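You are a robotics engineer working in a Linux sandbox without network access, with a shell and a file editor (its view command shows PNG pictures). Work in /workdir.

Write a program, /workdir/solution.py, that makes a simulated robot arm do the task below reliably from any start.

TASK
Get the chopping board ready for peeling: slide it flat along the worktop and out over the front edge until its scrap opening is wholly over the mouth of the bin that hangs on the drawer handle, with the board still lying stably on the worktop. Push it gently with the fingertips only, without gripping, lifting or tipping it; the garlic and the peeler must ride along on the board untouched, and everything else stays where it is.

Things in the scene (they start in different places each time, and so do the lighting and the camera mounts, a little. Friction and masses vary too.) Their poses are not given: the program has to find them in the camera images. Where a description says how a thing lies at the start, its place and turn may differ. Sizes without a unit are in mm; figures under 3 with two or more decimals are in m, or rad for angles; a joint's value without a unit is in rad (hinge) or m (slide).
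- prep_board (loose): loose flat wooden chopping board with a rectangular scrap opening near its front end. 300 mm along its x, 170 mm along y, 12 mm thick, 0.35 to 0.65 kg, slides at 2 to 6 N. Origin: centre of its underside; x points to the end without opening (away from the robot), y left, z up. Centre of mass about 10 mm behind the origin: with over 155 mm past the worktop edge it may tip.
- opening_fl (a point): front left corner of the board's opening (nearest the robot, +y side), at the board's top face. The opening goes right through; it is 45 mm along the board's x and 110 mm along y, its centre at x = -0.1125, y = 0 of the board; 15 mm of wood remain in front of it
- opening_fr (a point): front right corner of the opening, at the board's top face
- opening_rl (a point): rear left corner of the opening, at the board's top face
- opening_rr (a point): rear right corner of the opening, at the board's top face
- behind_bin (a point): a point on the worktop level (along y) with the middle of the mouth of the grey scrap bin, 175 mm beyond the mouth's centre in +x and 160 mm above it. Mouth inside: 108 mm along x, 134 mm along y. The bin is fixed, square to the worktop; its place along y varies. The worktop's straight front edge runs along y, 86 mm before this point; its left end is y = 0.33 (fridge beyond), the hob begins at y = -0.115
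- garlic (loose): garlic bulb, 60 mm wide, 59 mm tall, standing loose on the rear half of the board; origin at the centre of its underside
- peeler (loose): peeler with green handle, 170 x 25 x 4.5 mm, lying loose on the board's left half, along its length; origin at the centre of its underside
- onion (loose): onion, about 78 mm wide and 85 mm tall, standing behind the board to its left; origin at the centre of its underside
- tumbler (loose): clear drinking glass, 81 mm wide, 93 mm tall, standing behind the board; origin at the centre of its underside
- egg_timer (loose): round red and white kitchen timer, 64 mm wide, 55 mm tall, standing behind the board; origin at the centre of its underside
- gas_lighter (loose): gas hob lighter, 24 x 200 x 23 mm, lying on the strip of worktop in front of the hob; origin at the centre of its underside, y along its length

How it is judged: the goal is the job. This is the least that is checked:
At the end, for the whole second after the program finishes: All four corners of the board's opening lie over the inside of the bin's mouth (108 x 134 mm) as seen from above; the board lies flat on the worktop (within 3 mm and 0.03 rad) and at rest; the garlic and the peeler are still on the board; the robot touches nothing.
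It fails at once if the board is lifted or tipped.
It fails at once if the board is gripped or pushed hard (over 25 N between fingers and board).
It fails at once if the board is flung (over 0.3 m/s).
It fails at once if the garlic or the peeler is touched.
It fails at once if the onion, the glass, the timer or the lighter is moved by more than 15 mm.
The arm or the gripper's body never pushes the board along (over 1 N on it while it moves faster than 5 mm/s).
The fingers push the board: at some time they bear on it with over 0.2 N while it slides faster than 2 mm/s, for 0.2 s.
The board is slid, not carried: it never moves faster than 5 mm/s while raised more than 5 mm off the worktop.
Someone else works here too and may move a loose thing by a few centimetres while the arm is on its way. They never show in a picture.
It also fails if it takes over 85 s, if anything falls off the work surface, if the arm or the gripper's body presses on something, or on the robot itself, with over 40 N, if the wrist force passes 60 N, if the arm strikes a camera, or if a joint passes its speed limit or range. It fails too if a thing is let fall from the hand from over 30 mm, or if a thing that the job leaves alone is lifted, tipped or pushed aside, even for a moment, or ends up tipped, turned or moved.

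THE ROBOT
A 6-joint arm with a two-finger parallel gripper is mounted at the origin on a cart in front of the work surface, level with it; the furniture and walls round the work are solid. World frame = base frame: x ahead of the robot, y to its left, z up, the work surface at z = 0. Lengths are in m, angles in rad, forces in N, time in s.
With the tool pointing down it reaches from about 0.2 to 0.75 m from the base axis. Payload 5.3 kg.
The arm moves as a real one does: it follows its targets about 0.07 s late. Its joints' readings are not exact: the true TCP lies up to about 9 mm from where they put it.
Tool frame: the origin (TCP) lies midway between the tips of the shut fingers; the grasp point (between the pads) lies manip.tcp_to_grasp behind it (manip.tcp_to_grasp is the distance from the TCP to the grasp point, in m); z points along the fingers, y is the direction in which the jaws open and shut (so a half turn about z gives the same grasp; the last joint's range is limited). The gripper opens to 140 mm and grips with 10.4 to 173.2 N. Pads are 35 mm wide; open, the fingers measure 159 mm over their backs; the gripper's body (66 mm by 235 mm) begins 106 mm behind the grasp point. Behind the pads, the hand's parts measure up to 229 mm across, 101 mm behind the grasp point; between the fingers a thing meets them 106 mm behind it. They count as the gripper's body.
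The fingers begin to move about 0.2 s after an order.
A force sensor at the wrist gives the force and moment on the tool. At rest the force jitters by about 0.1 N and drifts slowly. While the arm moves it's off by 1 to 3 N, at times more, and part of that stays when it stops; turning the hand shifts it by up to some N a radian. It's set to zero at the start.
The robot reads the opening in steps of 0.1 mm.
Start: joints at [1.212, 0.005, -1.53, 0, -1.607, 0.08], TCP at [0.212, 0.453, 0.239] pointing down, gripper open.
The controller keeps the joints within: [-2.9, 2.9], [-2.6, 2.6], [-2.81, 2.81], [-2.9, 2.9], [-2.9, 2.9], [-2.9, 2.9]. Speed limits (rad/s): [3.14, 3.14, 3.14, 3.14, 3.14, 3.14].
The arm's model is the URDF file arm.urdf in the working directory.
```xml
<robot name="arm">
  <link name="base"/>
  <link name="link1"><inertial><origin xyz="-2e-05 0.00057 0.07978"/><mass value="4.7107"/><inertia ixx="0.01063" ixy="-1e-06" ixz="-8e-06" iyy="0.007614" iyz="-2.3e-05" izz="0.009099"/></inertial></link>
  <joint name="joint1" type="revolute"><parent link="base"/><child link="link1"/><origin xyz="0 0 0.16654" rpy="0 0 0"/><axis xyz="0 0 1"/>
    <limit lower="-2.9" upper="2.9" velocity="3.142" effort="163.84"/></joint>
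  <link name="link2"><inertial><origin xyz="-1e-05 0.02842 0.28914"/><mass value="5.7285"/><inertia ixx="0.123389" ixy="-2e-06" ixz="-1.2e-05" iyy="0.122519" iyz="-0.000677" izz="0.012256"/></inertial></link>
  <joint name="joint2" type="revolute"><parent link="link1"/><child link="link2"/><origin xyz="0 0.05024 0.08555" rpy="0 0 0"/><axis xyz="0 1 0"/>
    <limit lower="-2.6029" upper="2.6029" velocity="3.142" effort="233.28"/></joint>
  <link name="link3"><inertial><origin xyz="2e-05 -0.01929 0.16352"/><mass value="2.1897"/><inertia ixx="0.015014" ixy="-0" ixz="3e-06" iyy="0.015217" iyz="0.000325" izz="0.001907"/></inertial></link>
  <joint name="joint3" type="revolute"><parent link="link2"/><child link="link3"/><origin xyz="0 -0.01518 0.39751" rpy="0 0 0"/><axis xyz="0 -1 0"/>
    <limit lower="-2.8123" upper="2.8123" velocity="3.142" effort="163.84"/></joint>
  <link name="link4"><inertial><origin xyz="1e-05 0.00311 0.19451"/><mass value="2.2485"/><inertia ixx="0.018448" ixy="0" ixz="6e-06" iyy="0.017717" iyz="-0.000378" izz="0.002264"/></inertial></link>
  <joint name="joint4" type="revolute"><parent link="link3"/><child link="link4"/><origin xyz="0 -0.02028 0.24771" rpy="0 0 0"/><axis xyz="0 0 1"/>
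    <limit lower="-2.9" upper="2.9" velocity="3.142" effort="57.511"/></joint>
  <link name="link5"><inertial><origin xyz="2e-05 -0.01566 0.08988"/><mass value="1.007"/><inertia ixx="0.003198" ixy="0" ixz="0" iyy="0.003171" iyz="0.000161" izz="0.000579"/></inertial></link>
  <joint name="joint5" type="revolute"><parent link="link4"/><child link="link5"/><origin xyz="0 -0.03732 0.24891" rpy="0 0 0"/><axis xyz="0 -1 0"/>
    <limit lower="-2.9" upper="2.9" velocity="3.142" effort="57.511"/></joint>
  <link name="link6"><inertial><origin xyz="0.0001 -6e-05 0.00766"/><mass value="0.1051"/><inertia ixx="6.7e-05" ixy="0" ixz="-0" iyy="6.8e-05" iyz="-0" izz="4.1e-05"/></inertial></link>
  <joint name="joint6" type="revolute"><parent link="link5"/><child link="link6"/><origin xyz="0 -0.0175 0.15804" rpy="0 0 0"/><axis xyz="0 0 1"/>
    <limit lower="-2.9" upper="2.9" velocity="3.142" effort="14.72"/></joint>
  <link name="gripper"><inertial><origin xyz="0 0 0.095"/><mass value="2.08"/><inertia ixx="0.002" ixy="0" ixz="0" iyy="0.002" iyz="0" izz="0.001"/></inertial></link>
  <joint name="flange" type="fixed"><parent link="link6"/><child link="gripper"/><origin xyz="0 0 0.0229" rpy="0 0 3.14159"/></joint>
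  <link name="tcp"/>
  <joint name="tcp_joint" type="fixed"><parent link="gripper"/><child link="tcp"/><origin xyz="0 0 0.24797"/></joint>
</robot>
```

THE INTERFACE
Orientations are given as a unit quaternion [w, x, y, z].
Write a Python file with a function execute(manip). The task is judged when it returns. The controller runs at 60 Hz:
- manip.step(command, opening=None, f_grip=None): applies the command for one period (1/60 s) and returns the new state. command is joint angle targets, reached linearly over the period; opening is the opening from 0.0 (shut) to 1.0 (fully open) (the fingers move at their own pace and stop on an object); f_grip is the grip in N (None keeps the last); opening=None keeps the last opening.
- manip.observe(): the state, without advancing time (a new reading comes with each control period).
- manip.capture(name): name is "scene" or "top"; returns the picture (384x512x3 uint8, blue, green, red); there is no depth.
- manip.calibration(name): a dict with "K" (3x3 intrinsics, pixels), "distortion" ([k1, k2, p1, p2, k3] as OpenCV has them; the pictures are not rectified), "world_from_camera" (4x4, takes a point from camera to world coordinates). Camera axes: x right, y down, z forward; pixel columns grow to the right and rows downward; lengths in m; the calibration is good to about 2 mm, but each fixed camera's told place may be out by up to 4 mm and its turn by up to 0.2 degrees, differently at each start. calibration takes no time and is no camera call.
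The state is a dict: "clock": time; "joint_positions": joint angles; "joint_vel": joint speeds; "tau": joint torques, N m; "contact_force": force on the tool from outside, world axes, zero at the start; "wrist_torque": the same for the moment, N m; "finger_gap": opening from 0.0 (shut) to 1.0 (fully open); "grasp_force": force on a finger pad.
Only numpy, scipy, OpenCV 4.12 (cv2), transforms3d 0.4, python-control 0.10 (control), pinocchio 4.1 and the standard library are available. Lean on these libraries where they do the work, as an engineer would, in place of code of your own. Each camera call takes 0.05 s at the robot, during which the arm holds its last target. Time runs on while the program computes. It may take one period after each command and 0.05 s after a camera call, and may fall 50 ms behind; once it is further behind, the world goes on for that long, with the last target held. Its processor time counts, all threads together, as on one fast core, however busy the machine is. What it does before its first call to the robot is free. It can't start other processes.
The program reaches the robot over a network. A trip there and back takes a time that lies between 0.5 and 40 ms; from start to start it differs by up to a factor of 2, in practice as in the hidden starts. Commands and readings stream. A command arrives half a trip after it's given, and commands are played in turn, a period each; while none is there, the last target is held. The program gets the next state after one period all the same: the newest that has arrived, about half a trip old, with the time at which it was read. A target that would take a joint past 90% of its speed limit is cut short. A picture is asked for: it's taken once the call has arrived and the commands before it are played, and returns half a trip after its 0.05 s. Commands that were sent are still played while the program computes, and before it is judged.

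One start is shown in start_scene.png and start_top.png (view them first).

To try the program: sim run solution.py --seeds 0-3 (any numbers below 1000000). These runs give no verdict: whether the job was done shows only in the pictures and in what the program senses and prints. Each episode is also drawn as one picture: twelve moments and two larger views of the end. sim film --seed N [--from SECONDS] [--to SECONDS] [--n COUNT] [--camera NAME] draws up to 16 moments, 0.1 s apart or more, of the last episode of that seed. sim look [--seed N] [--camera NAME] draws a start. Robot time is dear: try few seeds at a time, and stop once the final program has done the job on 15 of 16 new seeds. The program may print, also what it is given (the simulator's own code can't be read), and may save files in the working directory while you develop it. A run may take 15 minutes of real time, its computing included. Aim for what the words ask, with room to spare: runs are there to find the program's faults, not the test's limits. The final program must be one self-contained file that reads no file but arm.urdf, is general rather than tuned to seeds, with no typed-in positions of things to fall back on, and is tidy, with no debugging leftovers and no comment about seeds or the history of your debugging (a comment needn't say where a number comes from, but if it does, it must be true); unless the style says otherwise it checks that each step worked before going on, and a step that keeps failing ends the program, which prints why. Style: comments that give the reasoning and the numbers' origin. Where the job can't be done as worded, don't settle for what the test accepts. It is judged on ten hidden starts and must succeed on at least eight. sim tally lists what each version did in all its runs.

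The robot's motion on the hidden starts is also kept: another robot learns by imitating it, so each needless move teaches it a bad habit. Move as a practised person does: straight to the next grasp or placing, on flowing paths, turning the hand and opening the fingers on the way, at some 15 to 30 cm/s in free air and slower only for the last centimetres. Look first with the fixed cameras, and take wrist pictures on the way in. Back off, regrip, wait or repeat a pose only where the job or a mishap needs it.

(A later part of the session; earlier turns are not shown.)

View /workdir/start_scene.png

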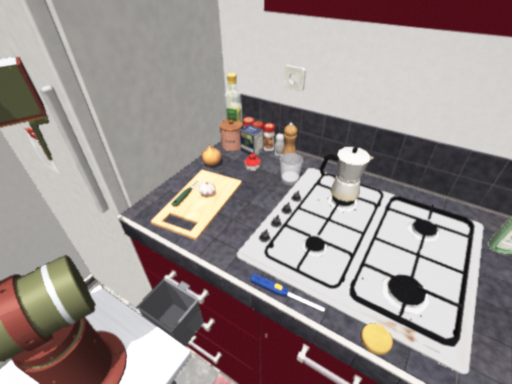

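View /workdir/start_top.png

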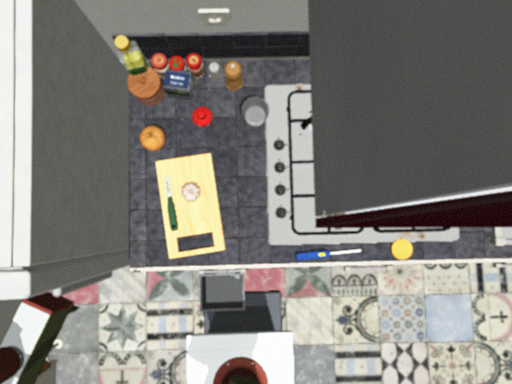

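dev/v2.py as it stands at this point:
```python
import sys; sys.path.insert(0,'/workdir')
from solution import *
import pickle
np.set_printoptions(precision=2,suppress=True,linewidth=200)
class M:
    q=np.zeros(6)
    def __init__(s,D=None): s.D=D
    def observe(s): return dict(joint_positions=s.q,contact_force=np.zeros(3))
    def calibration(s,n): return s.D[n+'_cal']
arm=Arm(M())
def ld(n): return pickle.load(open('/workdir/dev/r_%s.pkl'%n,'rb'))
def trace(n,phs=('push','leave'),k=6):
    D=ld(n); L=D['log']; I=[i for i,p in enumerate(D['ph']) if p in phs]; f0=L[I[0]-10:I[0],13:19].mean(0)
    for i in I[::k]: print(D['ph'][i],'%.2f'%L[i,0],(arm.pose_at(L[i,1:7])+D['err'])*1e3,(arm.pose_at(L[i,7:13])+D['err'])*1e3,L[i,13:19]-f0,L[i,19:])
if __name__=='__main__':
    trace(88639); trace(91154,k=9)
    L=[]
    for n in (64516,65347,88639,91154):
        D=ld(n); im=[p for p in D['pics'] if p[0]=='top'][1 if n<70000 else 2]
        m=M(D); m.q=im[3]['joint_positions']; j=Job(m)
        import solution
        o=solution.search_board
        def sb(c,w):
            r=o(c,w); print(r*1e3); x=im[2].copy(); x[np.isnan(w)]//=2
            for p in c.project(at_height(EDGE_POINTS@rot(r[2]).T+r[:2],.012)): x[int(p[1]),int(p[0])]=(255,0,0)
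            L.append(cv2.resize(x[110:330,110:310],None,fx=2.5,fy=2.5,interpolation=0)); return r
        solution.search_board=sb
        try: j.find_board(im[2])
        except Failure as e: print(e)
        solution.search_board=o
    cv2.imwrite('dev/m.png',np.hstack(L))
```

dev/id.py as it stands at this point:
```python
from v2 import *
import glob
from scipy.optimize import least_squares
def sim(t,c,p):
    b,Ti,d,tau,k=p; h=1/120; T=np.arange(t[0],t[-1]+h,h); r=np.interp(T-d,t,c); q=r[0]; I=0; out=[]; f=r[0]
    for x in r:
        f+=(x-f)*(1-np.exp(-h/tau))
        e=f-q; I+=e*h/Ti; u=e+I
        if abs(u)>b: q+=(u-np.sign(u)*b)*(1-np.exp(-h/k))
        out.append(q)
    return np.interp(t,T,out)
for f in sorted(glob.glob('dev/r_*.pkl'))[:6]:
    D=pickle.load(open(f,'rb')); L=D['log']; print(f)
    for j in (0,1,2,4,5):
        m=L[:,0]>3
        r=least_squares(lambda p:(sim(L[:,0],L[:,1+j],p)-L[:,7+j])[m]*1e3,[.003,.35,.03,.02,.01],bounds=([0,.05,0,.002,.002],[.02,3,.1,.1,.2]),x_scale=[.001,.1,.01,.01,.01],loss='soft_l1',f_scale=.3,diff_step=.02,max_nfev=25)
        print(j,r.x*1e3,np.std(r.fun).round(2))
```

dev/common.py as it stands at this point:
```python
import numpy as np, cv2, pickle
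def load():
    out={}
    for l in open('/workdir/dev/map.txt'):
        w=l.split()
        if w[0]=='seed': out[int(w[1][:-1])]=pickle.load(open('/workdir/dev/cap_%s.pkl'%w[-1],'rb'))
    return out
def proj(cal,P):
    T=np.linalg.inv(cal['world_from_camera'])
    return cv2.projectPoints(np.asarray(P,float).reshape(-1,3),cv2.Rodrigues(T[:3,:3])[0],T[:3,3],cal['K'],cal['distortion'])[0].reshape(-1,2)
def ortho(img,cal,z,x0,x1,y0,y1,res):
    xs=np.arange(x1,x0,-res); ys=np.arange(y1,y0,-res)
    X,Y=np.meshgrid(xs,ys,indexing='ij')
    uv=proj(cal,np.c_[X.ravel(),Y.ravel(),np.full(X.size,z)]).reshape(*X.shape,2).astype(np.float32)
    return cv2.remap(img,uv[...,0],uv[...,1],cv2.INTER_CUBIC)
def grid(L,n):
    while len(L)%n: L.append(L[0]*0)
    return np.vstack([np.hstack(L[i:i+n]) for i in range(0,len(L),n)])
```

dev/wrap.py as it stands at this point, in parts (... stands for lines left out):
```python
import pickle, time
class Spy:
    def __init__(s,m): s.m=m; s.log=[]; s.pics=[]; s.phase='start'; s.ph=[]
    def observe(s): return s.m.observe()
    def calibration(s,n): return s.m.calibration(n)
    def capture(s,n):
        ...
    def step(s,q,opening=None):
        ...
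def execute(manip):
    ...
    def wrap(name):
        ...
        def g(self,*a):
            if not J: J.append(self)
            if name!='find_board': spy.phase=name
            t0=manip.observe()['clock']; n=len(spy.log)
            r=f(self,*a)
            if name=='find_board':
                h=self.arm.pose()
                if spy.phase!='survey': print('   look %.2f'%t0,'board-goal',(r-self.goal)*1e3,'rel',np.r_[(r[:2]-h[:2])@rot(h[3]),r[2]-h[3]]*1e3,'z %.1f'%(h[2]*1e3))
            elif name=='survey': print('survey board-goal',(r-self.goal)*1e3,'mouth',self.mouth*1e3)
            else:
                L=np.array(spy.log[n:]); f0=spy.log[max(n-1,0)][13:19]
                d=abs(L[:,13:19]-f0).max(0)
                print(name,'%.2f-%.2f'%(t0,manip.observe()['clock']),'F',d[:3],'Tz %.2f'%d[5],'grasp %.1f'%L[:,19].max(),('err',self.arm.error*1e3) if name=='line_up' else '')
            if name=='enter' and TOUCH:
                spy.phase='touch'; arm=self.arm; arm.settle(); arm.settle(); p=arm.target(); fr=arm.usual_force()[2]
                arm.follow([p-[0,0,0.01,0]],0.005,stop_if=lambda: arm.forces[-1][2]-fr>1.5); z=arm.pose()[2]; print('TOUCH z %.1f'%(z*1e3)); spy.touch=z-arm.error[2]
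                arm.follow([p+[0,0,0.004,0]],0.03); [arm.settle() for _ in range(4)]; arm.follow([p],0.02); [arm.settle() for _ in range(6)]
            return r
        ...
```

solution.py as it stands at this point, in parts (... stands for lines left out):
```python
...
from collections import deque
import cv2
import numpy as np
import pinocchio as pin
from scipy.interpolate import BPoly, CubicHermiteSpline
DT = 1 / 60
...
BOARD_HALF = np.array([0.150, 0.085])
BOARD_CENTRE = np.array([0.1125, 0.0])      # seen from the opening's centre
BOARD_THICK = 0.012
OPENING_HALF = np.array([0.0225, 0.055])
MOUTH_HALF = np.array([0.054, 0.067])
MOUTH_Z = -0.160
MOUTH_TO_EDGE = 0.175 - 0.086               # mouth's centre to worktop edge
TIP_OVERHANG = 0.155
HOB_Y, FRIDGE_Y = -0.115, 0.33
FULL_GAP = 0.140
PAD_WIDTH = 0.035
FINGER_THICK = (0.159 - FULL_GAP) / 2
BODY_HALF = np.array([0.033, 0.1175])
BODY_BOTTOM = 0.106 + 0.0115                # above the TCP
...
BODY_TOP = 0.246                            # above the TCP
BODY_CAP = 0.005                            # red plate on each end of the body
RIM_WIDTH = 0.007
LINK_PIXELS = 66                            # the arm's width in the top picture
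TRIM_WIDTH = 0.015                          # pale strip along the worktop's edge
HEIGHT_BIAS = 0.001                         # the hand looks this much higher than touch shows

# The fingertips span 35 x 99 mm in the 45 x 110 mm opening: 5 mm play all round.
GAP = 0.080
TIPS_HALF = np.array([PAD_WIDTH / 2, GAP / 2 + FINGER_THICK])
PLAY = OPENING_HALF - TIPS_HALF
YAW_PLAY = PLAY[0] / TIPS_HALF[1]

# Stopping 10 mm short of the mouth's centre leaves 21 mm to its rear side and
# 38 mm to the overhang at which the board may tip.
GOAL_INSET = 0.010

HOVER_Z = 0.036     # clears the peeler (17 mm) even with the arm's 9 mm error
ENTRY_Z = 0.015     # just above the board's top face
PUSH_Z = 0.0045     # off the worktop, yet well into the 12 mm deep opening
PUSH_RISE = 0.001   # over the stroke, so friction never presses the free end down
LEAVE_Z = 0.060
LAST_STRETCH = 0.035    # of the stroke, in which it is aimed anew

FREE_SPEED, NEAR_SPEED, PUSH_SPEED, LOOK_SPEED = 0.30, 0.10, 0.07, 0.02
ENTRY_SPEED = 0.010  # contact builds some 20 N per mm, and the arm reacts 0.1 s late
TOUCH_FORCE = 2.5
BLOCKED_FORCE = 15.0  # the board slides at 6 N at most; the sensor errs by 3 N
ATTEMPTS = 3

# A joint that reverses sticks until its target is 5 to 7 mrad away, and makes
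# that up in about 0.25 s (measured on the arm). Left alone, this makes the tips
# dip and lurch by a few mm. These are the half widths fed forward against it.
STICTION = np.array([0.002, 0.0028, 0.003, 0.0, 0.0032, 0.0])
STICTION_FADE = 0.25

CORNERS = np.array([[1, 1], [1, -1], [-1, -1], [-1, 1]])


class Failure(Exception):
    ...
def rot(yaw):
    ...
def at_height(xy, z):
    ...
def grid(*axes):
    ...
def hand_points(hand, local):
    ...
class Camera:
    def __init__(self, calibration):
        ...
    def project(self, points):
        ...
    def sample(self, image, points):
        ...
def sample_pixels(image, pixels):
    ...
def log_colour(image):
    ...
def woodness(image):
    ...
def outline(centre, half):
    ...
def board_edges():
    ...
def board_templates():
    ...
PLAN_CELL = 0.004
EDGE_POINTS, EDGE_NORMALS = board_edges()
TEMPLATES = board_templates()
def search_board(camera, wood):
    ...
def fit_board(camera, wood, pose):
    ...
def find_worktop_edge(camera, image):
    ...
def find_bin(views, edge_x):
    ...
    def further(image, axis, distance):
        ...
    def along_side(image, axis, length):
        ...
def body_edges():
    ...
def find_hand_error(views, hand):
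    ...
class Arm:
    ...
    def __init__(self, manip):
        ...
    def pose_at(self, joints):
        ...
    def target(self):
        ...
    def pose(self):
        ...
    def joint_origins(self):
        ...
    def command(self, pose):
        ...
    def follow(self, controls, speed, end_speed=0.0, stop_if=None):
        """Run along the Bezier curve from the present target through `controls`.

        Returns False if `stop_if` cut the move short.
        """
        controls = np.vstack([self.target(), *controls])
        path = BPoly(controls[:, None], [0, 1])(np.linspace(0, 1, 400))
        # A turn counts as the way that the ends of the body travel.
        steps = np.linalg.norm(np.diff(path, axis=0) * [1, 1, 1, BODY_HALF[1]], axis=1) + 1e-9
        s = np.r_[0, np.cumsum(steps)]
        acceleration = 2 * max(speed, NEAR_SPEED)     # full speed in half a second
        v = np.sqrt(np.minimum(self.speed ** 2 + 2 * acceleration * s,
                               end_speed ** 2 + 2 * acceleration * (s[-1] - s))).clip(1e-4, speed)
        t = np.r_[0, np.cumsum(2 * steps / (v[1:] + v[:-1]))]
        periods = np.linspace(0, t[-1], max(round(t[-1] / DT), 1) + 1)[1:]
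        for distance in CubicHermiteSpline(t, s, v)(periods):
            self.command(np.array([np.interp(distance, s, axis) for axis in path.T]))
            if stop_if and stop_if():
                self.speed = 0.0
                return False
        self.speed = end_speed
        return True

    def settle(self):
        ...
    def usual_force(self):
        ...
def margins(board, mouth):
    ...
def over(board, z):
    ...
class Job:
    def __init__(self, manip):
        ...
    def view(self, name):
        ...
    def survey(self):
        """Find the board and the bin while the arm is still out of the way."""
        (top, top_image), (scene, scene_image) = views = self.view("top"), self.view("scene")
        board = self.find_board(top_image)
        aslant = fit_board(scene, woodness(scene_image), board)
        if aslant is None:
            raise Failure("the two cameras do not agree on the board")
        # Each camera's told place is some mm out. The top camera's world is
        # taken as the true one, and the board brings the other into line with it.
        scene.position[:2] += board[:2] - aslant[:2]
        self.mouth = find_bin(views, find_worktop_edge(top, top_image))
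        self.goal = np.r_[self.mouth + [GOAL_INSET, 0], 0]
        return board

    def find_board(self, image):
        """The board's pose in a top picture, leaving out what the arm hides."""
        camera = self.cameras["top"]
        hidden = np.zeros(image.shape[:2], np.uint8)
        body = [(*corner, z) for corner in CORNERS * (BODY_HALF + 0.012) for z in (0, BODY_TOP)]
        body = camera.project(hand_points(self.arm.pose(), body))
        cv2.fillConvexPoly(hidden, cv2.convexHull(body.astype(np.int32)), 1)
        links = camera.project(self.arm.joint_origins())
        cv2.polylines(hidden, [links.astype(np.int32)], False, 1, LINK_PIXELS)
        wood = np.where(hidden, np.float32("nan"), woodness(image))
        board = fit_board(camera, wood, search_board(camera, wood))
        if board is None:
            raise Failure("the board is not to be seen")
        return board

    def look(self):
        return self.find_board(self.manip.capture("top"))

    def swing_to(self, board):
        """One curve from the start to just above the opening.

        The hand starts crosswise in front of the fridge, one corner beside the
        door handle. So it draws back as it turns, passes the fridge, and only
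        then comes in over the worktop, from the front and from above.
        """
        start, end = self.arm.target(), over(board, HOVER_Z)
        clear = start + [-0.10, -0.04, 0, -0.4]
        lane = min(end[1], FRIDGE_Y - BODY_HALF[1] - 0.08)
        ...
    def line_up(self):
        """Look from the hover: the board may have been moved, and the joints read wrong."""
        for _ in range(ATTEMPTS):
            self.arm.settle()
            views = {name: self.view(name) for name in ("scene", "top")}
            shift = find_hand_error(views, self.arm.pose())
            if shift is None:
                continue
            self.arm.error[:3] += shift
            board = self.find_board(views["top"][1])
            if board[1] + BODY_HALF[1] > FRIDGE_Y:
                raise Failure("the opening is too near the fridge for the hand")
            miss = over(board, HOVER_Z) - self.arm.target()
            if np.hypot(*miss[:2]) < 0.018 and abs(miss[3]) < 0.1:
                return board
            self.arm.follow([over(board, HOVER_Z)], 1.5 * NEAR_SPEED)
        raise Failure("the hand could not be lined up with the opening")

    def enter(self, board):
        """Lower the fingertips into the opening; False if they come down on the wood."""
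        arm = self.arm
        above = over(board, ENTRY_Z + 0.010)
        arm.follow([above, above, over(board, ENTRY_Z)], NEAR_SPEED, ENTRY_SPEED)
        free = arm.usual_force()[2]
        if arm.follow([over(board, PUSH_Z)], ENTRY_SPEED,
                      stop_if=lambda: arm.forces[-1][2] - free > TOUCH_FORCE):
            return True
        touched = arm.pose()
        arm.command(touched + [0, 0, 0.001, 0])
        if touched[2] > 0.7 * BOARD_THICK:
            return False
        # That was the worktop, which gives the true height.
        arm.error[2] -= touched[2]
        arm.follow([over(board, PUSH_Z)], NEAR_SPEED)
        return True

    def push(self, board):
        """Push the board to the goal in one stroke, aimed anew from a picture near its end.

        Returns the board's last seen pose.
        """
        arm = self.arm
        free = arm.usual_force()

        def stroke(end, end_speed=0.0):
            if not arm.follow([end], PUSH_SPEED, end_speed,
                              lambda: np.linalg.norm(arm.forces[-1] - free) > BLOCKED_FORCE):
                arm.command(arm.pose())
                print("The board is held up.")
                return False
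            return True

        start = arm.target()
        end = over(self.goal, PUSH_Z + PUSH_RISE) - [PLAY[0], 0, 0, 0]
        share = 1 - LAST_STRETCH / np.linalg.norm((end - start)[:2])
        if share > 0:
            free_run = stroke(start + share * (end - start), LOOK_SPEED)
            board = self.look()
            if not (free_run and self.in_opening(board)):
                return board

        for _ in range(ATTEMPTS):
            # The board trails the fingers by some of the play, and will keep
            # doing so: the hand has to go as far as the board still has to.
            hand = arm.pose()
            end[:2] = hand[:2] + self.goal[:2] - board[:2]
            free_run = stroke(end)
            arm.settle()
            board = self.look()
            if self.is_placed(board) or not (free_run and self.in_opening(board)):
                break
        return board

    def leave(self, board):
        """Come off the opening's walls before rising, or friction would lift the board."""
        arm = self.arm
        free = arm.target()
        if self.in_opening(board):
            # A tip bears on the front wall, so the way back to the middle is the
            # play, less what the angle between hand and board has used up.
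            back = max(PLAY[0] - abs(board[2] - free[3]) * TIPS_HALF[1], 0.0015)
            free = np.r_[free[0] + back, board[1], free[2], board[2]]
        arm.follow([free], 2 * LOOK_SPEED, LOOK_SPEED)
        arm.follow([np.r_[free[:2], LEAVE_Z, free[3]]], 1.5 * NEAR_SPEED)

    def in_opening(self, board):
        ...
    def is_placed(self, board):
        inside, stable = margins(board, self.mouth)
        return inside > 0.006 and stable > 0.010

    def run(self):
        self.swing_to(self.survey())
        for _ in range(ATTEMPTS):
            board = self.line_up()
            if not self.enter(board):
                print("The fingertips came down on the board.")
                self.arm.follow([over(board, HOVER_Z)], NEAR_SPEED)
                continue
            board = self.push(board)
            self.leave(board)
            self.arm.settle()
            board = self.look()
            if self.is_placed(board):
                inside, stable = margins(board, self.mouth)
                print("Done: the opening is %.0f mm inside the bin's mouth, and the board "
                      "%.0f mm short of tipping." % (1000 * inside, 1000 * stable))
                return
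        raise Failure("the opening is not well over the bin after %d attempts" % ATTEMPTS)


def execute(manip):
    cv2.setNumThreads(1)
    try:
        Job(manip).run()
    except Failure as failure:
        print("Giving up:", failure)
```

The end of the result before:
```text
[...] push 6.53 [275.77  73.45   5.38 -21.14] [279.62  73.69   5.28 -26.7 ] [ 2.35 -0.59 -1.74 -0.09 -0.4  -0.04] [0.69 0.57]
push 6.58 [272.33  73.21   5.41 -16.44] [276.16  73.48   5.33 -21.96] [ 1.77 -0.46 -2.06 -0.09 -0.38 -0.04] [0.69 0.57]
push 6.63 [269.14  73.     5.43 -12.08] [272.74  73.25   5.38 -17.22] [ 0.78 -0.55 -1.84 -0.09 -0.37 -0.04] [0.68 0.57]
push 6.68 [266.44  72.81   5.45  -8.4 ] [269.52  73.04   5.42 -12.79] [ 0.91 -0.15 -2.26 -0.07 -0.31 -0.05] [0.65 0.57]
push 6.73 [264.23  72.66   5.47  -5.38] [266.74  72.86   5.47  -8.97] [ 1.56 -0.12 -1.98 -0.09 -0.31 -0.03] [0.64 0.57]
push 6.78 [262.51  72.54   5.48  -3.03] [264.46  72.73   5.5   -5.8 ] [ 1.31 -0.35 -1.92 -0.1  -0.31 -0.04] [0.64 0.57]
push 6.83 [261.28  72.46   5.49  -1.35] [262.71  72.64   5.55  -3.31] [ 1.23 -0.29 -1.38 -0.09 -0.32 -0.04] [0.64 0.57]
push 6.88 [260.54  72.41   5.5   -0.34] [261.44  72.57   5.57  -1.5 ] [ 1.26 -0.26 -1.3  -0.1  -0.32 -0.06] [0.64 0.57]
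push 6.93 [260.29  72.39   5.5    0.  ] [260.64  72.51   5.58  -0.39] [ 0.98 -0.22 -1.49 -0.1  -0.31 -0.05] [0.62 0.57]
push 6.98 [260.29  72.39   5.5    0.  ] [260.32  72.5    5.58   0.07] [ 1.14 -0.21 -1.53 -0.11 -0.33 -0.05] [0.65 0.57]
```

```bash
cd /workdir; cat > dev/id.py <<'E'
from v2 import *
from scipy.optimize import least_squares
def sim(t,c,p,q0,s0):
    b,Ti,d,tau,k=p; h=1/240; T=np.arange(t[0],t[-1]+h,h); r=np.interp(T-d,t,c); q=q0; I=b*s0; out=[]; f=r[0]
    a=1-np.exp(-h/tau); g=1-np.exp(-h/k)
    for x in r:
        f+=(x-f)*a
        e=f-q; I+=e*h/Ti; u=e+I
        if abs(u)>b: q+=(u-np.sign(u)*b)*g
        out.append(q)
    return np.interp(t,T,out)
S=[]
for n in (58431,26597,91474,64516):
    D=ld(n); L=D['log']; ph=np.array(D['ph'])
    for p,k in (('push',50),('leave',50)):
        i=np.where(ph==p)[0][0]; S.append((L[i-2:i+k],np.sign(L[i-20,7:13]-L[i-40,7:13])))
for j in (1,2,4):
  for ph in (0,1):
    f=lambda p:np.concatenate([(sim(L[:,0],L[:,1+j],p,L[0,7+j],s[j])-L[:,7+j])*1e3 for L,s in S[ph::2]])
    r=least_squares(f,[.005,.2,.02,.03,.005],bounds=([0,.05,0,.002,.001],[.02,3,.1,.1,.2]),x_scale=[.001,.1,.01,.01,.01],diff_step=.02)
    print(j,ph,r.x*1e3,np.std(r.fun).round(2))
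L=S[4][0]
for l in L[:24]: print((l[1:7]-L[0,1:7])*1e3,(l[7:13]-L[0,1:7])*1e3)
E
python dev/id.py
```

```text
1 0 [  4.86 119.99   0.    62.99  70.73] 0.18
1 1 [  3.54 408.01  10.6   22.33  54.02] 0.29
2 0 [ 4.87 69.36 10.21 52.4  22.04] 0.07
2 1 [  4.41 349.57   0.    46.6   20.83] 0.19
4 0 [  6.35 196.07   0.    63.42  30.02] 0.11
4 1 [  5.69 258.19  10.67  47.98  10.  ] 0.12
[0. 0. 0. 0. 0. 0.] [-0.04 -0.59  0.51  0.15 -1.11  0.17]
[-0.    0.04 -0.03 -0.    0.07  0.  ] [-0.05 -0.41  0.34  0.15 -0.75  0.15]
[ 0.02 -0.73 -0.1   0.   -0.04 -0.02] [-0.05 -0.23  0.19  0.15 -0.46  0.16]
[ 0.08 -2.9  -0.3   0.   -0.35 -0.08] [-0.05 -0.17  0.04  0.15 -0.24  0.18]
[ 0.17 -5.65 -0.63  0.   -0.85 -0.18] [-0.04 -0.2  -0.06  0.14 -0.17  0.16]
[ 0.3  -5.84 -1.09  0.   -1.54 -0.32] [-0.04 -0.21 -0.15  0.13 -0.16  0.17]
[ 0.47 -6.21 -1.68 -0.   -2.39 -0.5 ] [-0.06 -0.21 -0.36  0.16 -0.16  0.17]
[ 0.68 -6.74 -2.4  -0.   -3.42 -0.71] [-0.05 -0.21 -0.61  0.17 -0.14  0.16]
[ 0.93 -7.45 -3.24 -0.   -4.6  -0.97] [-0.05 -0.2  -0.95  0.14 -0.14  0.16]
[ 1.21 -8.32 -4.22  0.   -5.7  -1.26] [-0.06 -0.23 -1.45  0.15 -0.14  0.17]
[ 1.53 -9.36 -5.33 -0.   -5.53 -1.6 ] [-0.04 -0.44 -2.12  0.13 -0.16  0.14]
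[  1.9  -10.57  -6.57  -0.    -5.4   -1.97] [-0.06 -0.85 -2.93  0.16 -0.15  0.15]
[  2.3  -11.94  -7.93  -0.    -5.31  -2.37] [-0.06 -1.47 -3.86  0.16 -0.16  0.17]
[  2.74 -13.47  -9.42  -0.    -5.27  -2.82] [-0.06 -2.31 -4.93  0.15 -0.15  0.16]
[  3.22 -15.18 -11.05  -0.    -5.27  -3.3 ] [-0.04 -3.39 -6.12  0.13 -0.15  0.17]
[  3.74 -17.04 -12.8   -0.    -5.31  -3.82] [ 0.15 -4.71 -7.44  0.15 -0.15  0.17]
[  4.3  -19.07 -14.68  -0.    -5.39  -4.38] [ 0.46 -6.24 -8.89  0.13 -0.16  0.16]
[  4.9  -21.27 -16.68   0.    -5.51  -4.97] [  0.8   -8.03 -10.41   0.1    0.01  -0.25]
[  5.55 -23.63 -18.81  -0.    -5.68  -5.59] [  1.27 -10.01 -11.98   0.15  -0.11  -1.16]
[  6.23 -26.15 -21.07   0.    -5.88  -6.26] [  1.78 -12.19 -13.79   0.12  -0.09  -2.02]
[  6.96 -28.84 -23.46  -0.    -6.13  -6.95] [  2.37 -14.57 -15.72   0.14  -0.09  -2.83]
[  7.74 -31.69 -25.97  -0.    -6.42  -7.68] [  3.01 -17.15 -17.82   0.13  -0.09  -3.52]
[  8.55 -34.71 -28.61   0.    -6.76  -8.44] [  3.69 -19.88 -20.04   0.1   -0.11  -4.11]
[  9.39 -37.8  -31.3    0.    -7.12  -9.21] [  4.46 -22.81 -22.39   0.1   -0.11  -4.73]
```

```bash
cd /workdir; sed -i 's/^STICTION = .*/STICTION = np.array([0.0025, 0.0048, 0.0044, 0.0, 0.005, 0.0])/; s/^STICTION_FADE = .*/STICTION_FADE = 0.2/' solution.py
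(cat solution.py dev/wrap.py; echo TOUCH=False) > dev/run2.py; sim run dev/run2.py --seeds 2,3,4,5 | grep -v drawn
cat > dev/zs.py <<'E'
from v2 import *
for n in sys.argv[1:]:
    D=ld(n); L=D['log']; ph=np.array(D['ph']); P=np.array([arm.pose_at(q) for q in L[:,7:13]])+D['err']
    i=np.where(ph=='push')[0]; j=np.where(ph=='leave')[0]; f0=L[i[0]-30:i[0],13:19].mean(0); f1=L[-5:,13:19].mean(0)
    print(n,'z',P[i[0]:i[0]+60:5,2]*1e3,'\n   leave z',P[j[0]:j[0]+30:4,2]*1e3,'x',(P[j[0]:j[0]+36:4,0]-P[j[0],0])*1e3,'\n   Fz',np.array([L[k:k+10,15].mean()-f0[2] for k in i[::15]]),'after',(f1-f0)[:3])
E
python dev/zs.py 91474 46304 64087 01995
```

```text
seed 2: ran (9.56 s, 0.05 s of it while the program computed)
  peaks (forces smoothed over 0.04 s; joint_speed as a share of its limit): {'wrist_N': 2.9, 'joint_speed': 0.31}
  printed:
    survey board-goal [ 125.3    2.8 -180.3] mouth [256.  74.]
    swing_to 0.16-2.64 F [3.2 3.1 3.2] Tz 0.03 grasp 0.0 
       look 2.81 board-goal [ 125.     3.1 -181. ] rel [-1.3 -1.  -1.4] z 35.1
    line_up 2.64-2.81 F [0.5 0.3 0.8] Tz 0.02 grasp 0.0 ('err', array([ 1.2,  0.2, -1.8,  0. ]))
    enter 2.81-4.46 F [0.8 0.6 1.4] Tz 0.03 grasp 0.0 
       look 6.15 board-goal [ 35.8   2.5 -60.2] rel [  5.6   1.9 -11.3] z 5.3
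       look 7.05 board-goal [-1.1  0.3 -9.9] rel [  4.6   1.8 -10. ] z 5.6
    push 4.46-7.05 F [3.3 1.2 2.6] Tz 0.10 grasp 1.0 
    leave 7.05-8.08 F [2.6 0.8 4.4] Tz 0.07 grasp 1.2 
       look 8.20 board-goal [-1.4  0.2 -9.7] rel [-0.2 -0.3 -0.6] z 60.2
    Done: the opening is 12 mm inside the bin's mouth, and the board 36 mm short of tipping.
    id 91474
seed 3: ran (9.7 s, 0.1 s of it while the program computed)
  peaks (forces smoothed over 0.04 s; joint_speed as a share of its limit): {'wrist_N': 4.05, 'joint_speed': 0.31}
  printed:
    survey board-goal [140.3  13.4  90.6] mouth [252.  60.]
    swing_to 0.21-2.69 F [3.5 2.8 3. ] Tz 0.03 grasp 0.0 
       look 2.86 board-goal [140.1  13.3  91.1] rel [ 1.6  3.7 -0.2] z 30.5
    line_up 2.69-2.86 F [0.4 0.2 1.1] Tz 0.01 grasp 0.0 ('err', array([-1.3, -4.5, -6.2,  0. ]))
    enter 2.86-4.44 F [0.4 0.8 1.8] Tz 0.02 grasp 0.0 
       look 6.34 board-goal [33.8  3.6 15.6] rel [ 3.7  0.2 -6.6] z 5.3
       look 7.22 board-goal [-1.  -0.5 -4.5] rel [ 2.6 -0.3 -4.6] z 5.6
    push 4.44-7.22 F [4.5 1.4 3.1] Tz 0.13 grasp 1.6 
    leave 7.22-8.23 F [2.3 1.  3.2] Tz 0.05 grasp 1.2 
       look 8.35 board-goal [-1.4 -0.1 -7.2] rel [-2.6  0.3 -2.4] z 60.1
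    Done: the opening is 12 mm inside the bin's mouth, and the board 36 mm short of tipping.
    id 46304
seed 4: ran (9.86 s, 0.11 s of it while the program computed)
  peaks (forces smoothed over 0.04 s; joint_speed as a share of its limit): {'wrist_N': 3.01, 'joint_speed': 0.33}
  printed:
    survey board-goal [ 143.2   32.5 -152.5] mouth [249.  83.]
    swing_to 0.22-2.62 F [2.7 2.6 2.2] Tz 0.04 grasp 0.0 
       look 2.80 board-goal [ 143.2   32.5 -152.8] rel [ 4.8  0.2 -0.9] z 32.8
    line_up 2.62-2.80 F [0.7 0.4 0.7] Tz 0.01 grasp 0.0 ('err', array([-4.5,  0. , -4. ,  0. ]))
    enter 2.80-4.42 F [1.1 0.6 2. ] Tz 0.02 grasp 0.0 
       look 6.43 board-goal [ 33.4  10.  -46.9] rel [  4.    2.6 -11.5] z 5.3
       look 7.33 board-goal [ -1.    0.6 -10.7] rel [  3.1   2.9 -10.7] z 5.6
    push 4.42-7.33 F [5.8 1.5 2.2] Tz 0.12 grasp 1.6 
    leave 7.33-8.38 F [3.1 1.6 3.6] Tz 0.05 grasp 1.6 
       look 8.51 board-goal [ -1.3   0.6 -10.9] rel [-1.7 -0.1 -0.3] z 60.2
    Done: the opening is 11 mm inside the bin's mouth, and the board 36 mm short of tipping.
    id 64087
seed 5: ran (10.3 s, 0.06 s of it while the program computed)
  peaks (forces smoothed over 0.04 s; joint_speed as a share of its limit): {'wrist_N': 2.56, 'joint_speed': 0.34}
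  printed:
    survey board-goal [ 178.5    7.4 -219.6] mouth [252. 101.]
    swing_to 0.17-2.67 F [4.1 2.4 2.4] Tz 0.06 grasp 0.0 
       look 2.83 board-goal [ 178.5    7.4 -219.5] rel [ 2.   0.6 -0.5] z 30.9
    line_up 2.67-2.83 F [0.7 0.1 0.4] Tz 0.02 grasp 0.0 ('err', array([-1.8, -0.8, -5.8,  0. ]))
    enter 2.83-4.42 F [0.9 0.8 1.2] Tz 0.02 grasp 0.0 
       look 6.89 board-goal [ 35.2   3.6 -51.3] rel [  5.1   2.4 -10.6] z 5.4
       look 7.78 board-goal [ -0.9   0.9 -12.1] rel [  4.3   2.9 -12.3] z 5.6
    push 4.42-7.78 F [5.1 1.2 2.3] Tz 0.11 grasp 1.3 
    leave 7.78-8.82 F [2.  1.4 3.8] Tz 0.09 grasp 0.9 
       look 8.94 board-goal [ -1.4   0.7 -11.1] rel [-0.7 -0.3  1. ] z 60.2
    Done: the opening is 11 mm inside the bin's mouth, and the board 36 mm short of tipping.
    id 01995
4 run
91474 z [4.7  4.72 4.2  3.52 3.62 3.87 4.18 4.51 4.75 4.88 4.95 4.99] 
   leave z [ 5.57  5.33  5.11  4.85  5.09  6.76  9.15 12.99] x [ 0.   -0.17 -0.2   0.36  2.11  4.    4.32  3.91  3.87] 
   Fz [ 0.17 -1.58 -2.25 -1.94 -1.71 -1.6  -1.57 -1.9  -2.06 -1.42] after [0.1  0.18 0.43]
46304 z [4.7  4.71 4.16 3.99 4.03 4.06 4.01 4.18 4.45 4.67 4.79 4.89] 
   leave z [ 5.58  5.31  5.1   4.84  5.4   7.17  9.91 14.2 ] x [ 0.   -0.2  -0.14  0.66  2.44  4.28  4.29  4.03  4.11] 
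   Fz [ 0.16  1.43 -1.82 -1.73 -1.88 -1.51 -1.59 -1.64 -1.53 -1.82 -1.65] after [-0.03 -0.05  0.04]
64087 z [4.76 4.67 4.23 3.71 3.75 3.82 4.   4.29 4.57 4.75 4.86 4.92] 
   leave z [ 5.57  5.41  5.12  4.9   4.86  6.12  8.13 11.34] x [ 0.   -0.07 -0.2   0.    1.73  3.37  4.45  4.05  3.88] 
   Fz [ 0.01  0.7  -1.56 -1.49 -1.68 -1.1  -1.66 -1.23 -1.48 -1.72 -1.34 -0.16] after [-0.33  0.07  0.33]
01995 z [4.68 4.69 4.03 3.34 3.38 3.6  3.98 4.37 4.65 4.79 4.86 4.9 ] 
   leave z [ 5.58  5.34  5.08  4.9   4.92  6.37  8.48 11.87] x [ 0.   -0.15 -0.19  0.26  2.05  3.66  4.42  3.97  3.83] 
   Fz [ 0.17 -1.02 -1.5  -1.37 -1.85 -1.07 -1.36 -1.57 -1.67 -1.12 -1.3  -1.19 -1.26] after [-0.19  0.3   0.29]
```

```bash
cd /workdir; cat > dev/v5.py <<'E'
from v2 import *
import glob
from common import grid as G
L=[]
for f in (['dev/r_%s.pkl'%a for a in sys.argv[1:]] or sorted(glob.glob('dev/r_*.pkl'))):
    D=pickle.load(open(f,'rb')); T=[p[2] for p in D['pics'] if p[0]=='top']; c=Camera(D['top_cal'])
    w=woodness(T[0]); b=fit_board(c,w,search_board(c,w)); out=[]
    for k,im in enumerate((T[0],T[-1])):
        m=M(D); m.q=[p for p in D['pics'] if p[0]=='top'][-k][3]['joint_positions']; b=Job(m).find_board(im)
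        g=grid(np.arange(0.015 if k==0 else .06,.26,.001),np.arange(-.085,.085,.001)); o=c.sample(im,at_height(g@rot(b[2]).T+b[:2],.016)).astype(int)
        gr=g[(o[...,1]>o[...,2]+15)&(o[...,1]<160)]; out+=[gr[:,0].min()-.0225,gr[:,0].max(),gr[:,1].mean()]
    print(f,np.array(out)*1e3)
    P=at_height(grid(np.arange(.92,.15,-.0025),np.arange(.36,-.42,-.0025)),0.)
    L.append(cv2.addWeighted(c.sample(T[0],P),.5,c.sample(T[-1],P),.5,0))
cv2.imwrite('dev/m.png',G(L,6))
E
python dev/v5.py
```

View /workdir/dev/m.png

```text
dev/r_01995.pkl [  9.5  132.    62.19  37.5  132.    61.53]
dev/r_02389.pkl [ 28.5  150.    58.64  41.5  150.    57.74]
dev/r_22082.pkl [ 46.5  168.    56.25  47.5  169.    56.52]
dev/r_26104.pkl [ 27.5  148.    58.52  37.5  147.    58.94]
dev/r_26597.pkl [ 28.5  146.    60.99  48.5  146.    60.49]
dev/r_46304.pkl [ 38.5  160.    50.96  37.5  161.    51.12]
dev/r_58431.pkl [ 44.5  165.    58.83  44.5  166.    59.01]
dev/r_64087.pkl [ 42.5  164.    55.78  42.5  164.    55.74]
dev/r_64516.pkl [ 40.5 163.   56.5  40.5 162.   56.8]
dev/r_65347.pkl [  9.5  131.    57.03  37.5  130.    56.22]
dev/r_88639.pkl [ 37.5  157.    49.98  37.5  157.    50.11]
dev/r_91154.pkl [ 12.5  135.    56.78  37.5  134.    56.37]
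dev/r_91474.pkl [ 20.5  142.    58.33  37.5  141.    58.  ]
```

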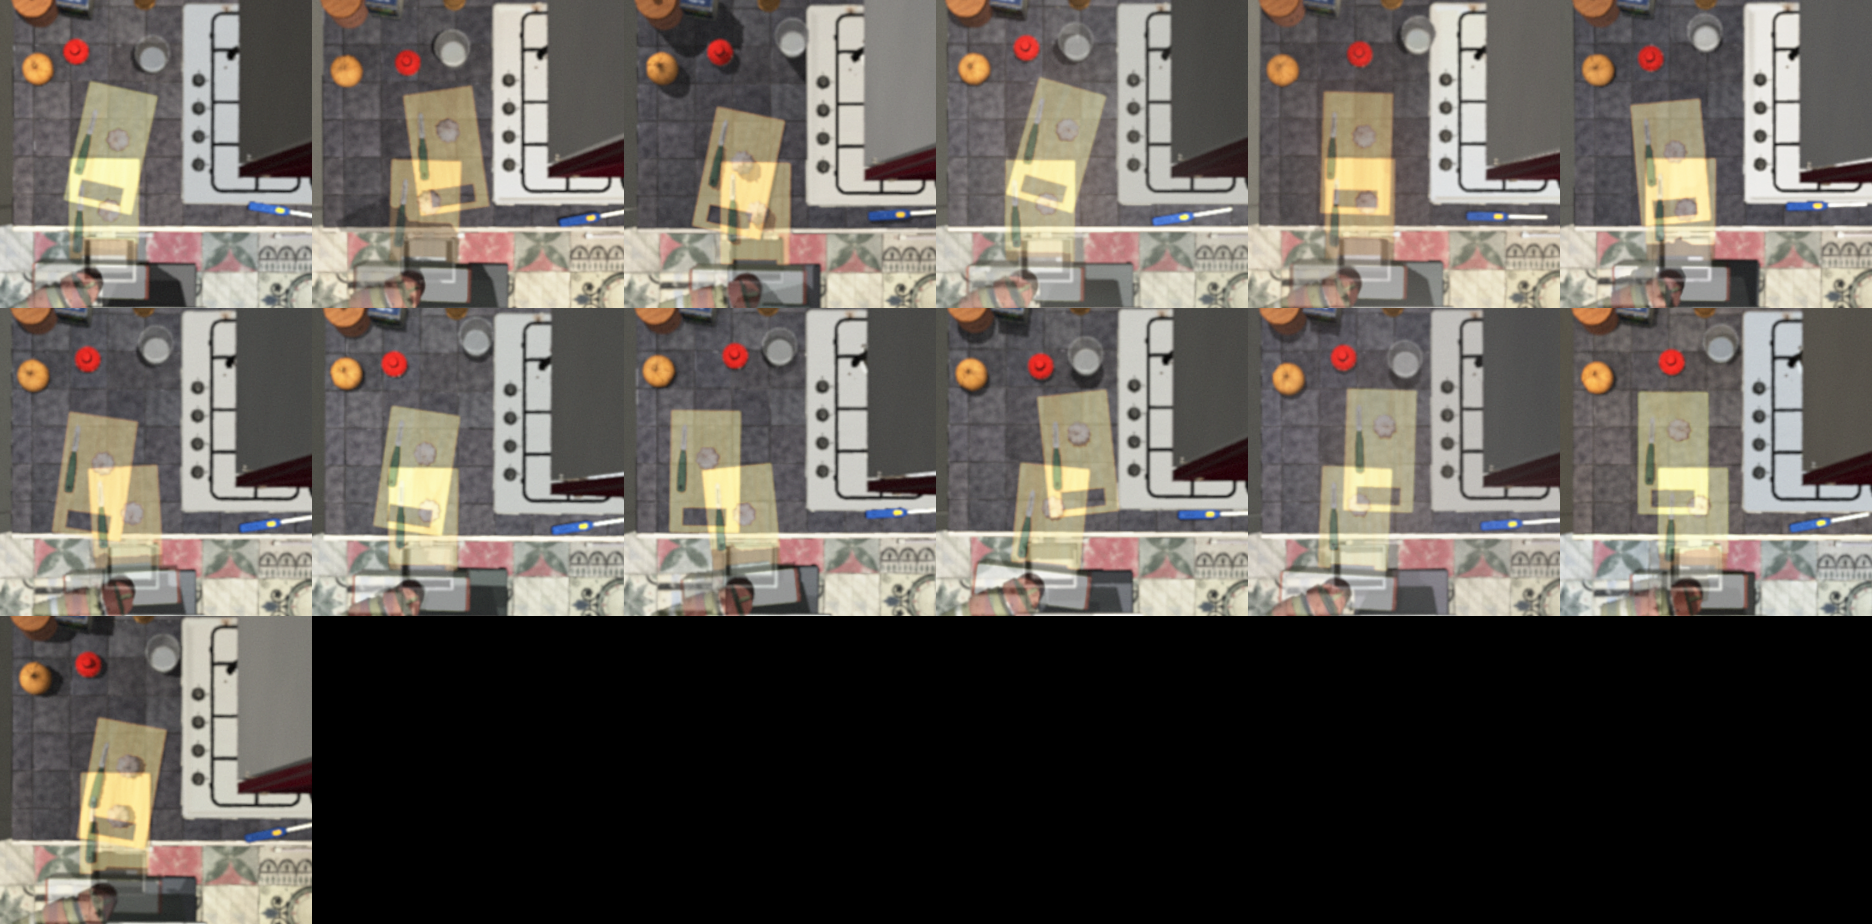

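```bash
cd /workdir; python - <<'E'
s=open('solution.py').read()
def rep(a,b):
    global s
    assert s.count(a)==1,a
    s=s.replace(a,b)
rep("YAW_PLAY = PLAY[0] / TIPS_HALF[1]\n","")
rep("PUSH_RISE = 0.001   # over the stroke, so friction never presses the free end down","PUSH_RISE = 0.0005  # over the stroke, so that friction doesn't press the free end down")
rep('''# A joint that reverses sticks until its target is 5 to 7 mrad away, and makes
# that up in about 0.25 s (measured on the arm). Left alone, this makes the tips
# dip and lurch by a few mm. These are the half widths fed forward against it.
''','''# A joint that reverses sticks until its controller has crossed the friction,
# and the tips dip and lurch by a few mm. Against that the target is given a
# lead that fades. Half widths (rad) and time (s) follow the arm's measured response.
''')
rep("FREE_SPEED, NEAR_SPEED, PUSH_SPEED, LOOK_SPEED = 0.30, 0.10, 0.07, 0.02\nENTRY_SPEED = 0.010  # contact builds some 20 N per mm, and the arm reacts 0.1 s late\nTOUCH_FORCE = 2.5\nBLOCKED_FORCE = 15.0  # the board slides at 6 N at most; the sensor errs by 3 N\n",
'''FREE_SPEED = 0.30
NEAR_SPEED = 0.15
PUSH_SPEED = 0.07       # the garlic stands loose on the board
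SLOW_SPEED = 0.02       # slow enough for the pause that a picture takes
ENTRY_SPEED = 0.010     # contact builds some 20 N per mm, and the arm reacts 0.1 s late
TOUCH_FORCE = 2.5       # above the sensor's wander on a slow move
BLOCKED_FORCE = 15.0    # the board slides at 6 N at most; the sensor errs by 3 N
''')
s=s.replace("LOOK_SPEED","SLOW_SPEED").replace("1.5 * NEAR_SPEED","NEAR_SPEED")
rep("acceleration = 2 * max(speed, NEAR_SPEED)     # full speed in half a second","acceleration = max(2 * speed, 0.2)      # full speed within half a second")
rep('''    def look(self):
        return self.find_board(self.manip.capture("top"))
''','''    def look(self):
        """The board's pose from a fresh top picture."""
        for _ in range(ATTEMPTS):
            board = self.find_board(self.manip.capture("top"))
            if board is not None:
                return board
        raise Failure("the board is not to be seen")
''')
rep('''        board = fit_board(camera, wood, search_board(camera, wood))
        if board is None:
            raise Failure("the board is not to be seen")
        return board
''','''        return fit_board(camera, wood, search_board(camera, wood))
''')
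rep('''"""The board's pose in a top picture, leaving out what the arm hides."""''','''"""The board's pose in a top picture (or None), leaving out what the arm hides."""''')
rep('''        (top, top_image), (scene, scene_image) = views = self.view("top"), self.view("scene")
        board = self.find_board(top_image)
        aslant = fit_board(scene, woodness(scene_image), board)
        if aslant is None:
            raise Failure("the two cameras do not agree on the board")
''','''        for _ in range(ATTEMPTS):
            (top, top_image), (scene, scene_image) = views = self.view("top"), self.view("scene")
            board = self.find_board(top_image)
            aslant = None if board is None else fit_board(scene, woodness(scene_image), board)
            if aslant is not None:
                break
        else:
            raise Failure("the board is not to be seen in both cameras")
''')
rep('''            if shift is None:
                continue
            self.arm.error[:3] += shift
            board = self.find_board(views["top"][1])
''','''            board = self.find_board(views["top"][1])
            if shift is None or board is None:
                continue
            self.arm.error[:3] += shift
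''')
rep('''            miss = over(board, HOVER_Z) - self.arm.target()
''','''            # A small miss is made up on the way down; after a large one, look again.
            miss = over(board, HOVER_Z) - self.arm.target()
''')
rep('''        Job(manip).run()
    except Failure as failure:
        print("Giving up:", failure)
''','''        job.run()
    except Failure as failure:
        print("Giving up:", failure)
        job.withdraw()
''')
rep("    try:\n        job.run()","    job = Job(manip)\n    try:\n        job.run()")
rep('''        raise Failure("the opening is not well over the bin after %d attempts" % ATTEMPTS)
''','''        raise Failure("the opening is not well over the bin after %d attempts" % ATTEMPTS)

    def withdraw(self):
        """Take the fingers off the board without the help of a picture."""
        here = self.arm.target()
        if here[2] < ENTRY_Z:
            free = here + [PLAY[0] / 2, 0, 0, 0]
            self.rise_from(free)
''')
rep('''        arm.follow([free], 2 * SLOW_SPEED, SLOW_SPEED)
        arm.follow([np.r_[free[:2], LEAVE_Z, free[3]]], NEAR_SPEED)
''','''        self.rise_from(free)

    def rise_from(self, free):
        self.arm.follow([free], 2 * SLOW_SPEED, SLOW_SPEED)
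        self.arm.follow([np.r_[free[:2], LEAVE_Z, free[3]]], NEAR_SPEED)
''')
rep('''            free = here + [PLAY[0] / 2, 0, 0, 0]
            self.rise_from(free)
''','''            self.rise_from(here + [PLAY[0] / 2, 0, 0, 0])
''')
rep('''        arm = self.arm
        free = arm.target()
        if self.in_opening''','''        free = self.arm.target()
        if self.in_opening''')
rep('''        inside, stable = margins(board, self.mouth)
        return inside > 0.006''','''        """Half of the 12 mm of room to either side is kept for the cameras' errors."""
        inside, stable = margins(board, self.mouth)
        return inside > 0.006''')
open('solution.py','w').write(s)
E
sed -i "s/if name=='find_board':/if name=='find_board' and r is None: print('   NOT FOUND')\n            elif name=='find_board':/" dev/wrap.py
cat > dev/fault.py <<'E'

TOUCH=False
_sv=Job.survey; _lu=Job.line_up; _lv=Job.leave; _lk=Job.look; N=[0,0]
def kind(s): return {'46304':'moved','64087':'wood','88639':'wood','01995':'aim','23790':'lift','46288':'moved'}.get('%05d'%int(abs(s.manip.calibration('top')['world_from_camera'][0,3])*1e7%1e5))
def sv(s):
    b=_sv(s); print('FAULT',kind(s))
    return b+([0.03,0.025,0.2] if b[2]<0.12 else [-0.035,-0.02,-0.15]) if kind(s)=='moved' else b
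def lu(s):
    b=_lu(s); N[0]+=1
    return b+[-0.011,0,0] if kind(s)=='wood' and N[0]==1 else b
def lk(s):
    b=_lk(s); N[1]+=1
    return b+[0,0.011,0] if kind(s)=='aim' and N[1]==1 else b
def lv(s,b):
    s.manip.capture('scene'); _lv(s,b)
Job.survey=sv; Job.line_up=lu; Job.look=lk; Job.leave=lv
E
cat solution.py dev/wrap.py dev/fault.py > dev/run3.py; sim run dev/run3.py --seeds 0,1,3,4,5,6 | grep -v drawn
```

```text
seed 0: ran (10.7 s, 0.06 s of it while the program computed)
  peaks (forces smoothed over 0.04 s; joint_speed as a share of its limit): {'wrist_N': 2.63, 'joint_speed': 0.3}
  printed:
    FAULT lift
    survey board-goal [ 190.5   52.4 -183.1] mouth [255.  16.]
    swing_to 0.17-2.80 F [5.4 4.1 3.3] Tz 0.04 grasp 0.0 
       look 2.97 board-goal [ 190.4   52.8 -185.2] rel [ 0.3 -0.1 -2.6] z 36.7
    line_up 2.80-2.97 F [0.7 0.4 1. ] Tz 0.02 grasp 0.0 ('err', array([ 1.2, -1.5, -3. ,  0. ]))
    enter 2.97-4.50 F [0.8 0.6 1.5] Tz 0.02 grasp 0.0 
       look 7.22 board-goal [ 33.3  12.3 -45.4] rel [  4.2   3.2 -13.1] z 5.0
       look 8.11 board-goal [ -1.6   0.7 -14.6] rel [  2.8   3.7 -14.5] z 5.1
    push 4.50-8.11 F [2.2 1.4 2.4] Tz 0.07 grasp 0.9 
    leave 8.11-9.22 F [2.7 1.3 3.8] Tz 0.08 grasp 0.9 
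       look 9.34 board-goal [ -1.9   0.5 -14.3] rel [-1.9 -0.3  0.1] z 60.1
    Done: the opening is 11 mm inside the bin's mouth, and the board 35 mm short of tipping.
    id 23790
seed 1: ran (11.12 s, 0.07 s of it while the program computed)
  peaks (forces smoothed over 0.04 s; joint_speed as a share of its limit): {'wrist_N': 3.05, 'joint_speed': 0.32}
  printed:
    FAULT moved
    survey board-goal [131.7 -40.7  25.5] mouth [250.  89.]
    swing_to 0.18-2.72 F [3.7 3.  3.2] Tz 0.03 grasp 0.0 
       look 2.88 board-goal [166.2 -20.6 174.7] rel [ 35.1  18.5 148.6] z 36.8
       look 3.83 board-goal [166.2 -20.6 174.4] rel [-0.6  0.1 -0.1] z 35.8
    line_up 2.72-3.83 F [2.1 0.5 1.5] Tz 0.02 grasp 0.0 ('err', array([-4.8,  3. , -5.5,  0. ]))
    enter 3.83-5.39 F [1.7 0.6 1. ] Tz 0.02 grasp 0.0 
       look 7.67 board-goal [35.1 -5.3 28. ] rel [ 5.1 -1.4 -8. ] z 5.0
       look 8.57 board-goal [ -0.7   0.4 -11.8] rel [  4.5  -0.9 -12. ] z 5.1
    push 5.39-8.57 F [4.7 0.9 2.4] Tz 0.14 grasp 1.5 
    leave 8.57-9.65 F [3.2 1.  3.7] Tz 0.06 grasp 1.0 
       look 9.77 board-goal [ -0.9   0.4 -11.8] rel [-0.2 -0.   0.2] z 60.1
    Done: the opening is 11 mm inside the bin's mouth, and the board 37 mm short of tipping.
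    id 46288
seed 3: ran (10.59 s, 0.05 s of it while the program computed)
  peaks (forces smoothed over 0.04 s; joint_speed as a share of its limit): {'wrist_N': 4.21, 'joint_speed': 0.29}
  printed:
    FAULT moved
    survey board-goal [170.3  38.4 290.6] mouth [252.  60.]
    swing_to 0.16-2.62 F [3.3 3.  3.7] Tz 0.03 grasp 0.0 
       look 2.79 board-goal [140.2  13.1  92. ] rel [ -35.9  -16.2 -199.2] z 36.7
       look 3.72 board-goal [140.1  13.3  91.1] rel [-0.4  0.1 -0.9] z 35.7
    line_up 2.62-3.72 F [1.4 1.1 2.2] Tz 0.03 grasp 0.0 ('err', array([-1. , -4. , -6.8,  0. ]))
    enter 3.72-5.27 F [1.7 0.9 2. ] Tz 0.02 grasp 0.0 
       look 7.17 board-goal [33.6  3.6 15.7] rel [ 3.5  0.3 -6.5] z 4.9
       look 8.03 board-goal [-1.2 -0.6 -3.5] rel [ 2.3 -0.4 -3.6] z 5.1
    push 5.27-8.03 F [3.6 1.3 3.6] Tz 0.18 grasp 2.1 
    leave 8.03-9.12 F [2.3 1.  3.2] Tz 0.06 grasp 1.2 
       look 9.24 board-goal [-1.6 -0.2 -6.1] rel [-3.   0.3 -2.4] z 60.1
    Done: the opening is 12 mm inside the bin's mouth, and the board 36 mm short of tipping.
    id 46304
seed 4: ran (11.44 s, 0.05 s of it while the program computed)
  peaks (forces smoothed over 0.04 s; joint_speed as a share of its limit): {'wrist_N': 7.0, 'joint_speed': 0.33}
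  printed:
    FAULT wood
    survey board-goal [ 143.2   32.5 -152.5] mouth [249.  83.]
    swing_to 0.16-2.56 F [2.5 2.9 2. ] Tz 0.04 grasp 0.0 
       look 2.74 board-goal [ 143.2   32.6 -152.8] rel [ 0.3 -0.5 -1. ] z 36.7
    line_up 2.56-2.74 F [0.3 0.3 1. ] Tz 0.01 grasp 0.0 ('err', array([-4.5,  0. , -4. ,  0. ]))
    enter 2.74-3.61 F [ 1.4  1.1 11.2] Tz 0.11 grasp 5.3 
    The fingertips came down on the board.
       look 4.34 board-goal [ 143.2   32.6 -153. ] rel [10.9  1.5  0. ] z 36.2
    line_up 4.16-4.34 F [0.6 0.3 0.2] Tz 0.01 grasp 0.0 ('err', array([-4. , -0.2, -4.8,  0. ]))
    enter 4.34-5.94 F [2.7 0.7 2.1] Tz 0.02 grasp 0.0 
       look 7.96 board-goal [ 32.9  10.  -47.4] rel [  3.6   2.5 -11.9] z 4.9
       look 8.83 board-goal [ -1.1   0.6 -11.5] rel [  2.5   2.9 -11.5] z 5.1
    push 5.94-8.83 F [5.  1.2 2.4] Tz 0.16 grasp 1.7 
    leave 8.83-9.96 F [3.  1.7 3.9] Tz 0.03 grasp 1.6 
       look 10.08 board-goal [ -1.3   0.6 -11.6] rel [-2.1 -0.1 -0.3] z 60.1
    Done: the opening is 11 mm inside the bin's mouth, and the board 36 mm short of tipping.
    id 64087
seed 5: ran (11.49 s, 0.06 s of it while the program computed)
  peaks (forces smoothed over 0.04 s; joint_speed as a share of its limit): {'wrist_N': 2.56, 'joint_speed': 0.34}
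  printed:
    FAULT aim
    survey board-goal [ 178.5    7.4 -219.6] mouth [252. 101.]
    swing_to 0.17-2.67 F [4.1 2.4 2.4] Tz 0.06 grasp 0.0 
       look 2.83 board-goal [ 178.5    7.4 -219.5] rel [ 0.5 -0.5 -0.5] z 36.7
    line_up 2.67-2.83 F [0.7 0.1 0.4] Tz 0.02 grasp 0.0 ('err', array([-1.8, -0.8, -5.8,  0. ]))
    enter 2.83-4.32 F [1.  0.8 2. ] Tz 0.02 grasp 0.0 
       look 6.78 board-goal [ 35.2   3.6 -50.8] rel [  5.    2.3 -10.1] z 5.0
       look 7.71 board-goal [ -0.9 -10.  -11. ] rel [  4.2   3.1 -10.9] z 5.1
       look 8.28 board-goal [ -3.4  -7.4 -25.6] rel [  1.4  -4.3 -26.5] z 4.8
       look 8.80 board-goal [ -3.   -2.9 -52. ] rel [ -1.5  -7.2 -52.1] z 4.9
    push 4.32-8.80 F [4.3 1.5 2.8] Tz 0.08 grasp 1.1 
    leave 8.80-10.02 F [1.9 1.4 1.5] Tz 0.02 grasp 0.3 
       look 10.13 board-goal [ -3.   -2.8 -52.5] rel [-4.1 -0.2 -0.3] z 60.1
    Done: the opening is 8 mm inside the bin's mouth, and the board 31 mm short of tipping.
    id 01995
seed 6: ran (12.46 s, 0.06 s of it while the program computed)
  peaks (forces smoothed over 0.04 s; joint_speed as a share of its limit): {'wrist_N': 4.28, 'joint_speed': 0.32}
  printed:
    FAULT wood
    survey board-goal [188.4 -65.5 -34.3] mouth [253. 100.]
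    swing_to 0.17-2.85 F [4.9 3.2 2.8] Tz 0.08 grasp 0.0 
       look 3.02 board-goal [188.6 -65.7 -33.2] rel [ 0.6 -0.8  0.7] z 36.6
    line_up 2.85-3.02 F [0.3 0.1 0.5] Tz 0.01 grasp 0.0 ('err', array([-1.3, -2.5, -3.5,  0. ]))
    enter 3.02-3.88 F [1.8 0.9 8.4] Tz 0.06 grasp 4.4 
    The fingertips came down on the board.
       look 4.59 board-goal [188.6 -65.7 -33.3] rel [10.8  0.2  0. ] z 36.2
    line_up 4.42-4.59 F [0.3 0.5 0.7] Tz 0.02 grasp 0.0 ('err', array([-1.3, -2.5, -3.8,  0. ]))
    enter 4.59-6.21 F [2.4 0.7 2.2] Tz 0.03 grasp 0.0 
       look 8.95 board-goal [ 32.4 -13.4 -39.5] rel [  4.1  -2.2 -34. ] z 5.0
       look 9.83 board-goal [ -1.4  -0.  -51.4] rel [  2.8  -2.3 -51.6] z 5.0
    push 6.21-9.83 F [4.2 1.6 2.3] Tz 0.14 grasp 1.4 
    leave 9.83-10.98 F [2.1 1.2 2.4] Tz 0.06 grasp 0.5 
       look 11.11 board-goal [ -1.4  -0.  -51.2] rel [ 0.2 -0.1  0.4] z 60.1
    Done: the opening is 11 mm inside the bin's mouth, and the board 33 mm short of tipping.
    id 88639
6 run
```

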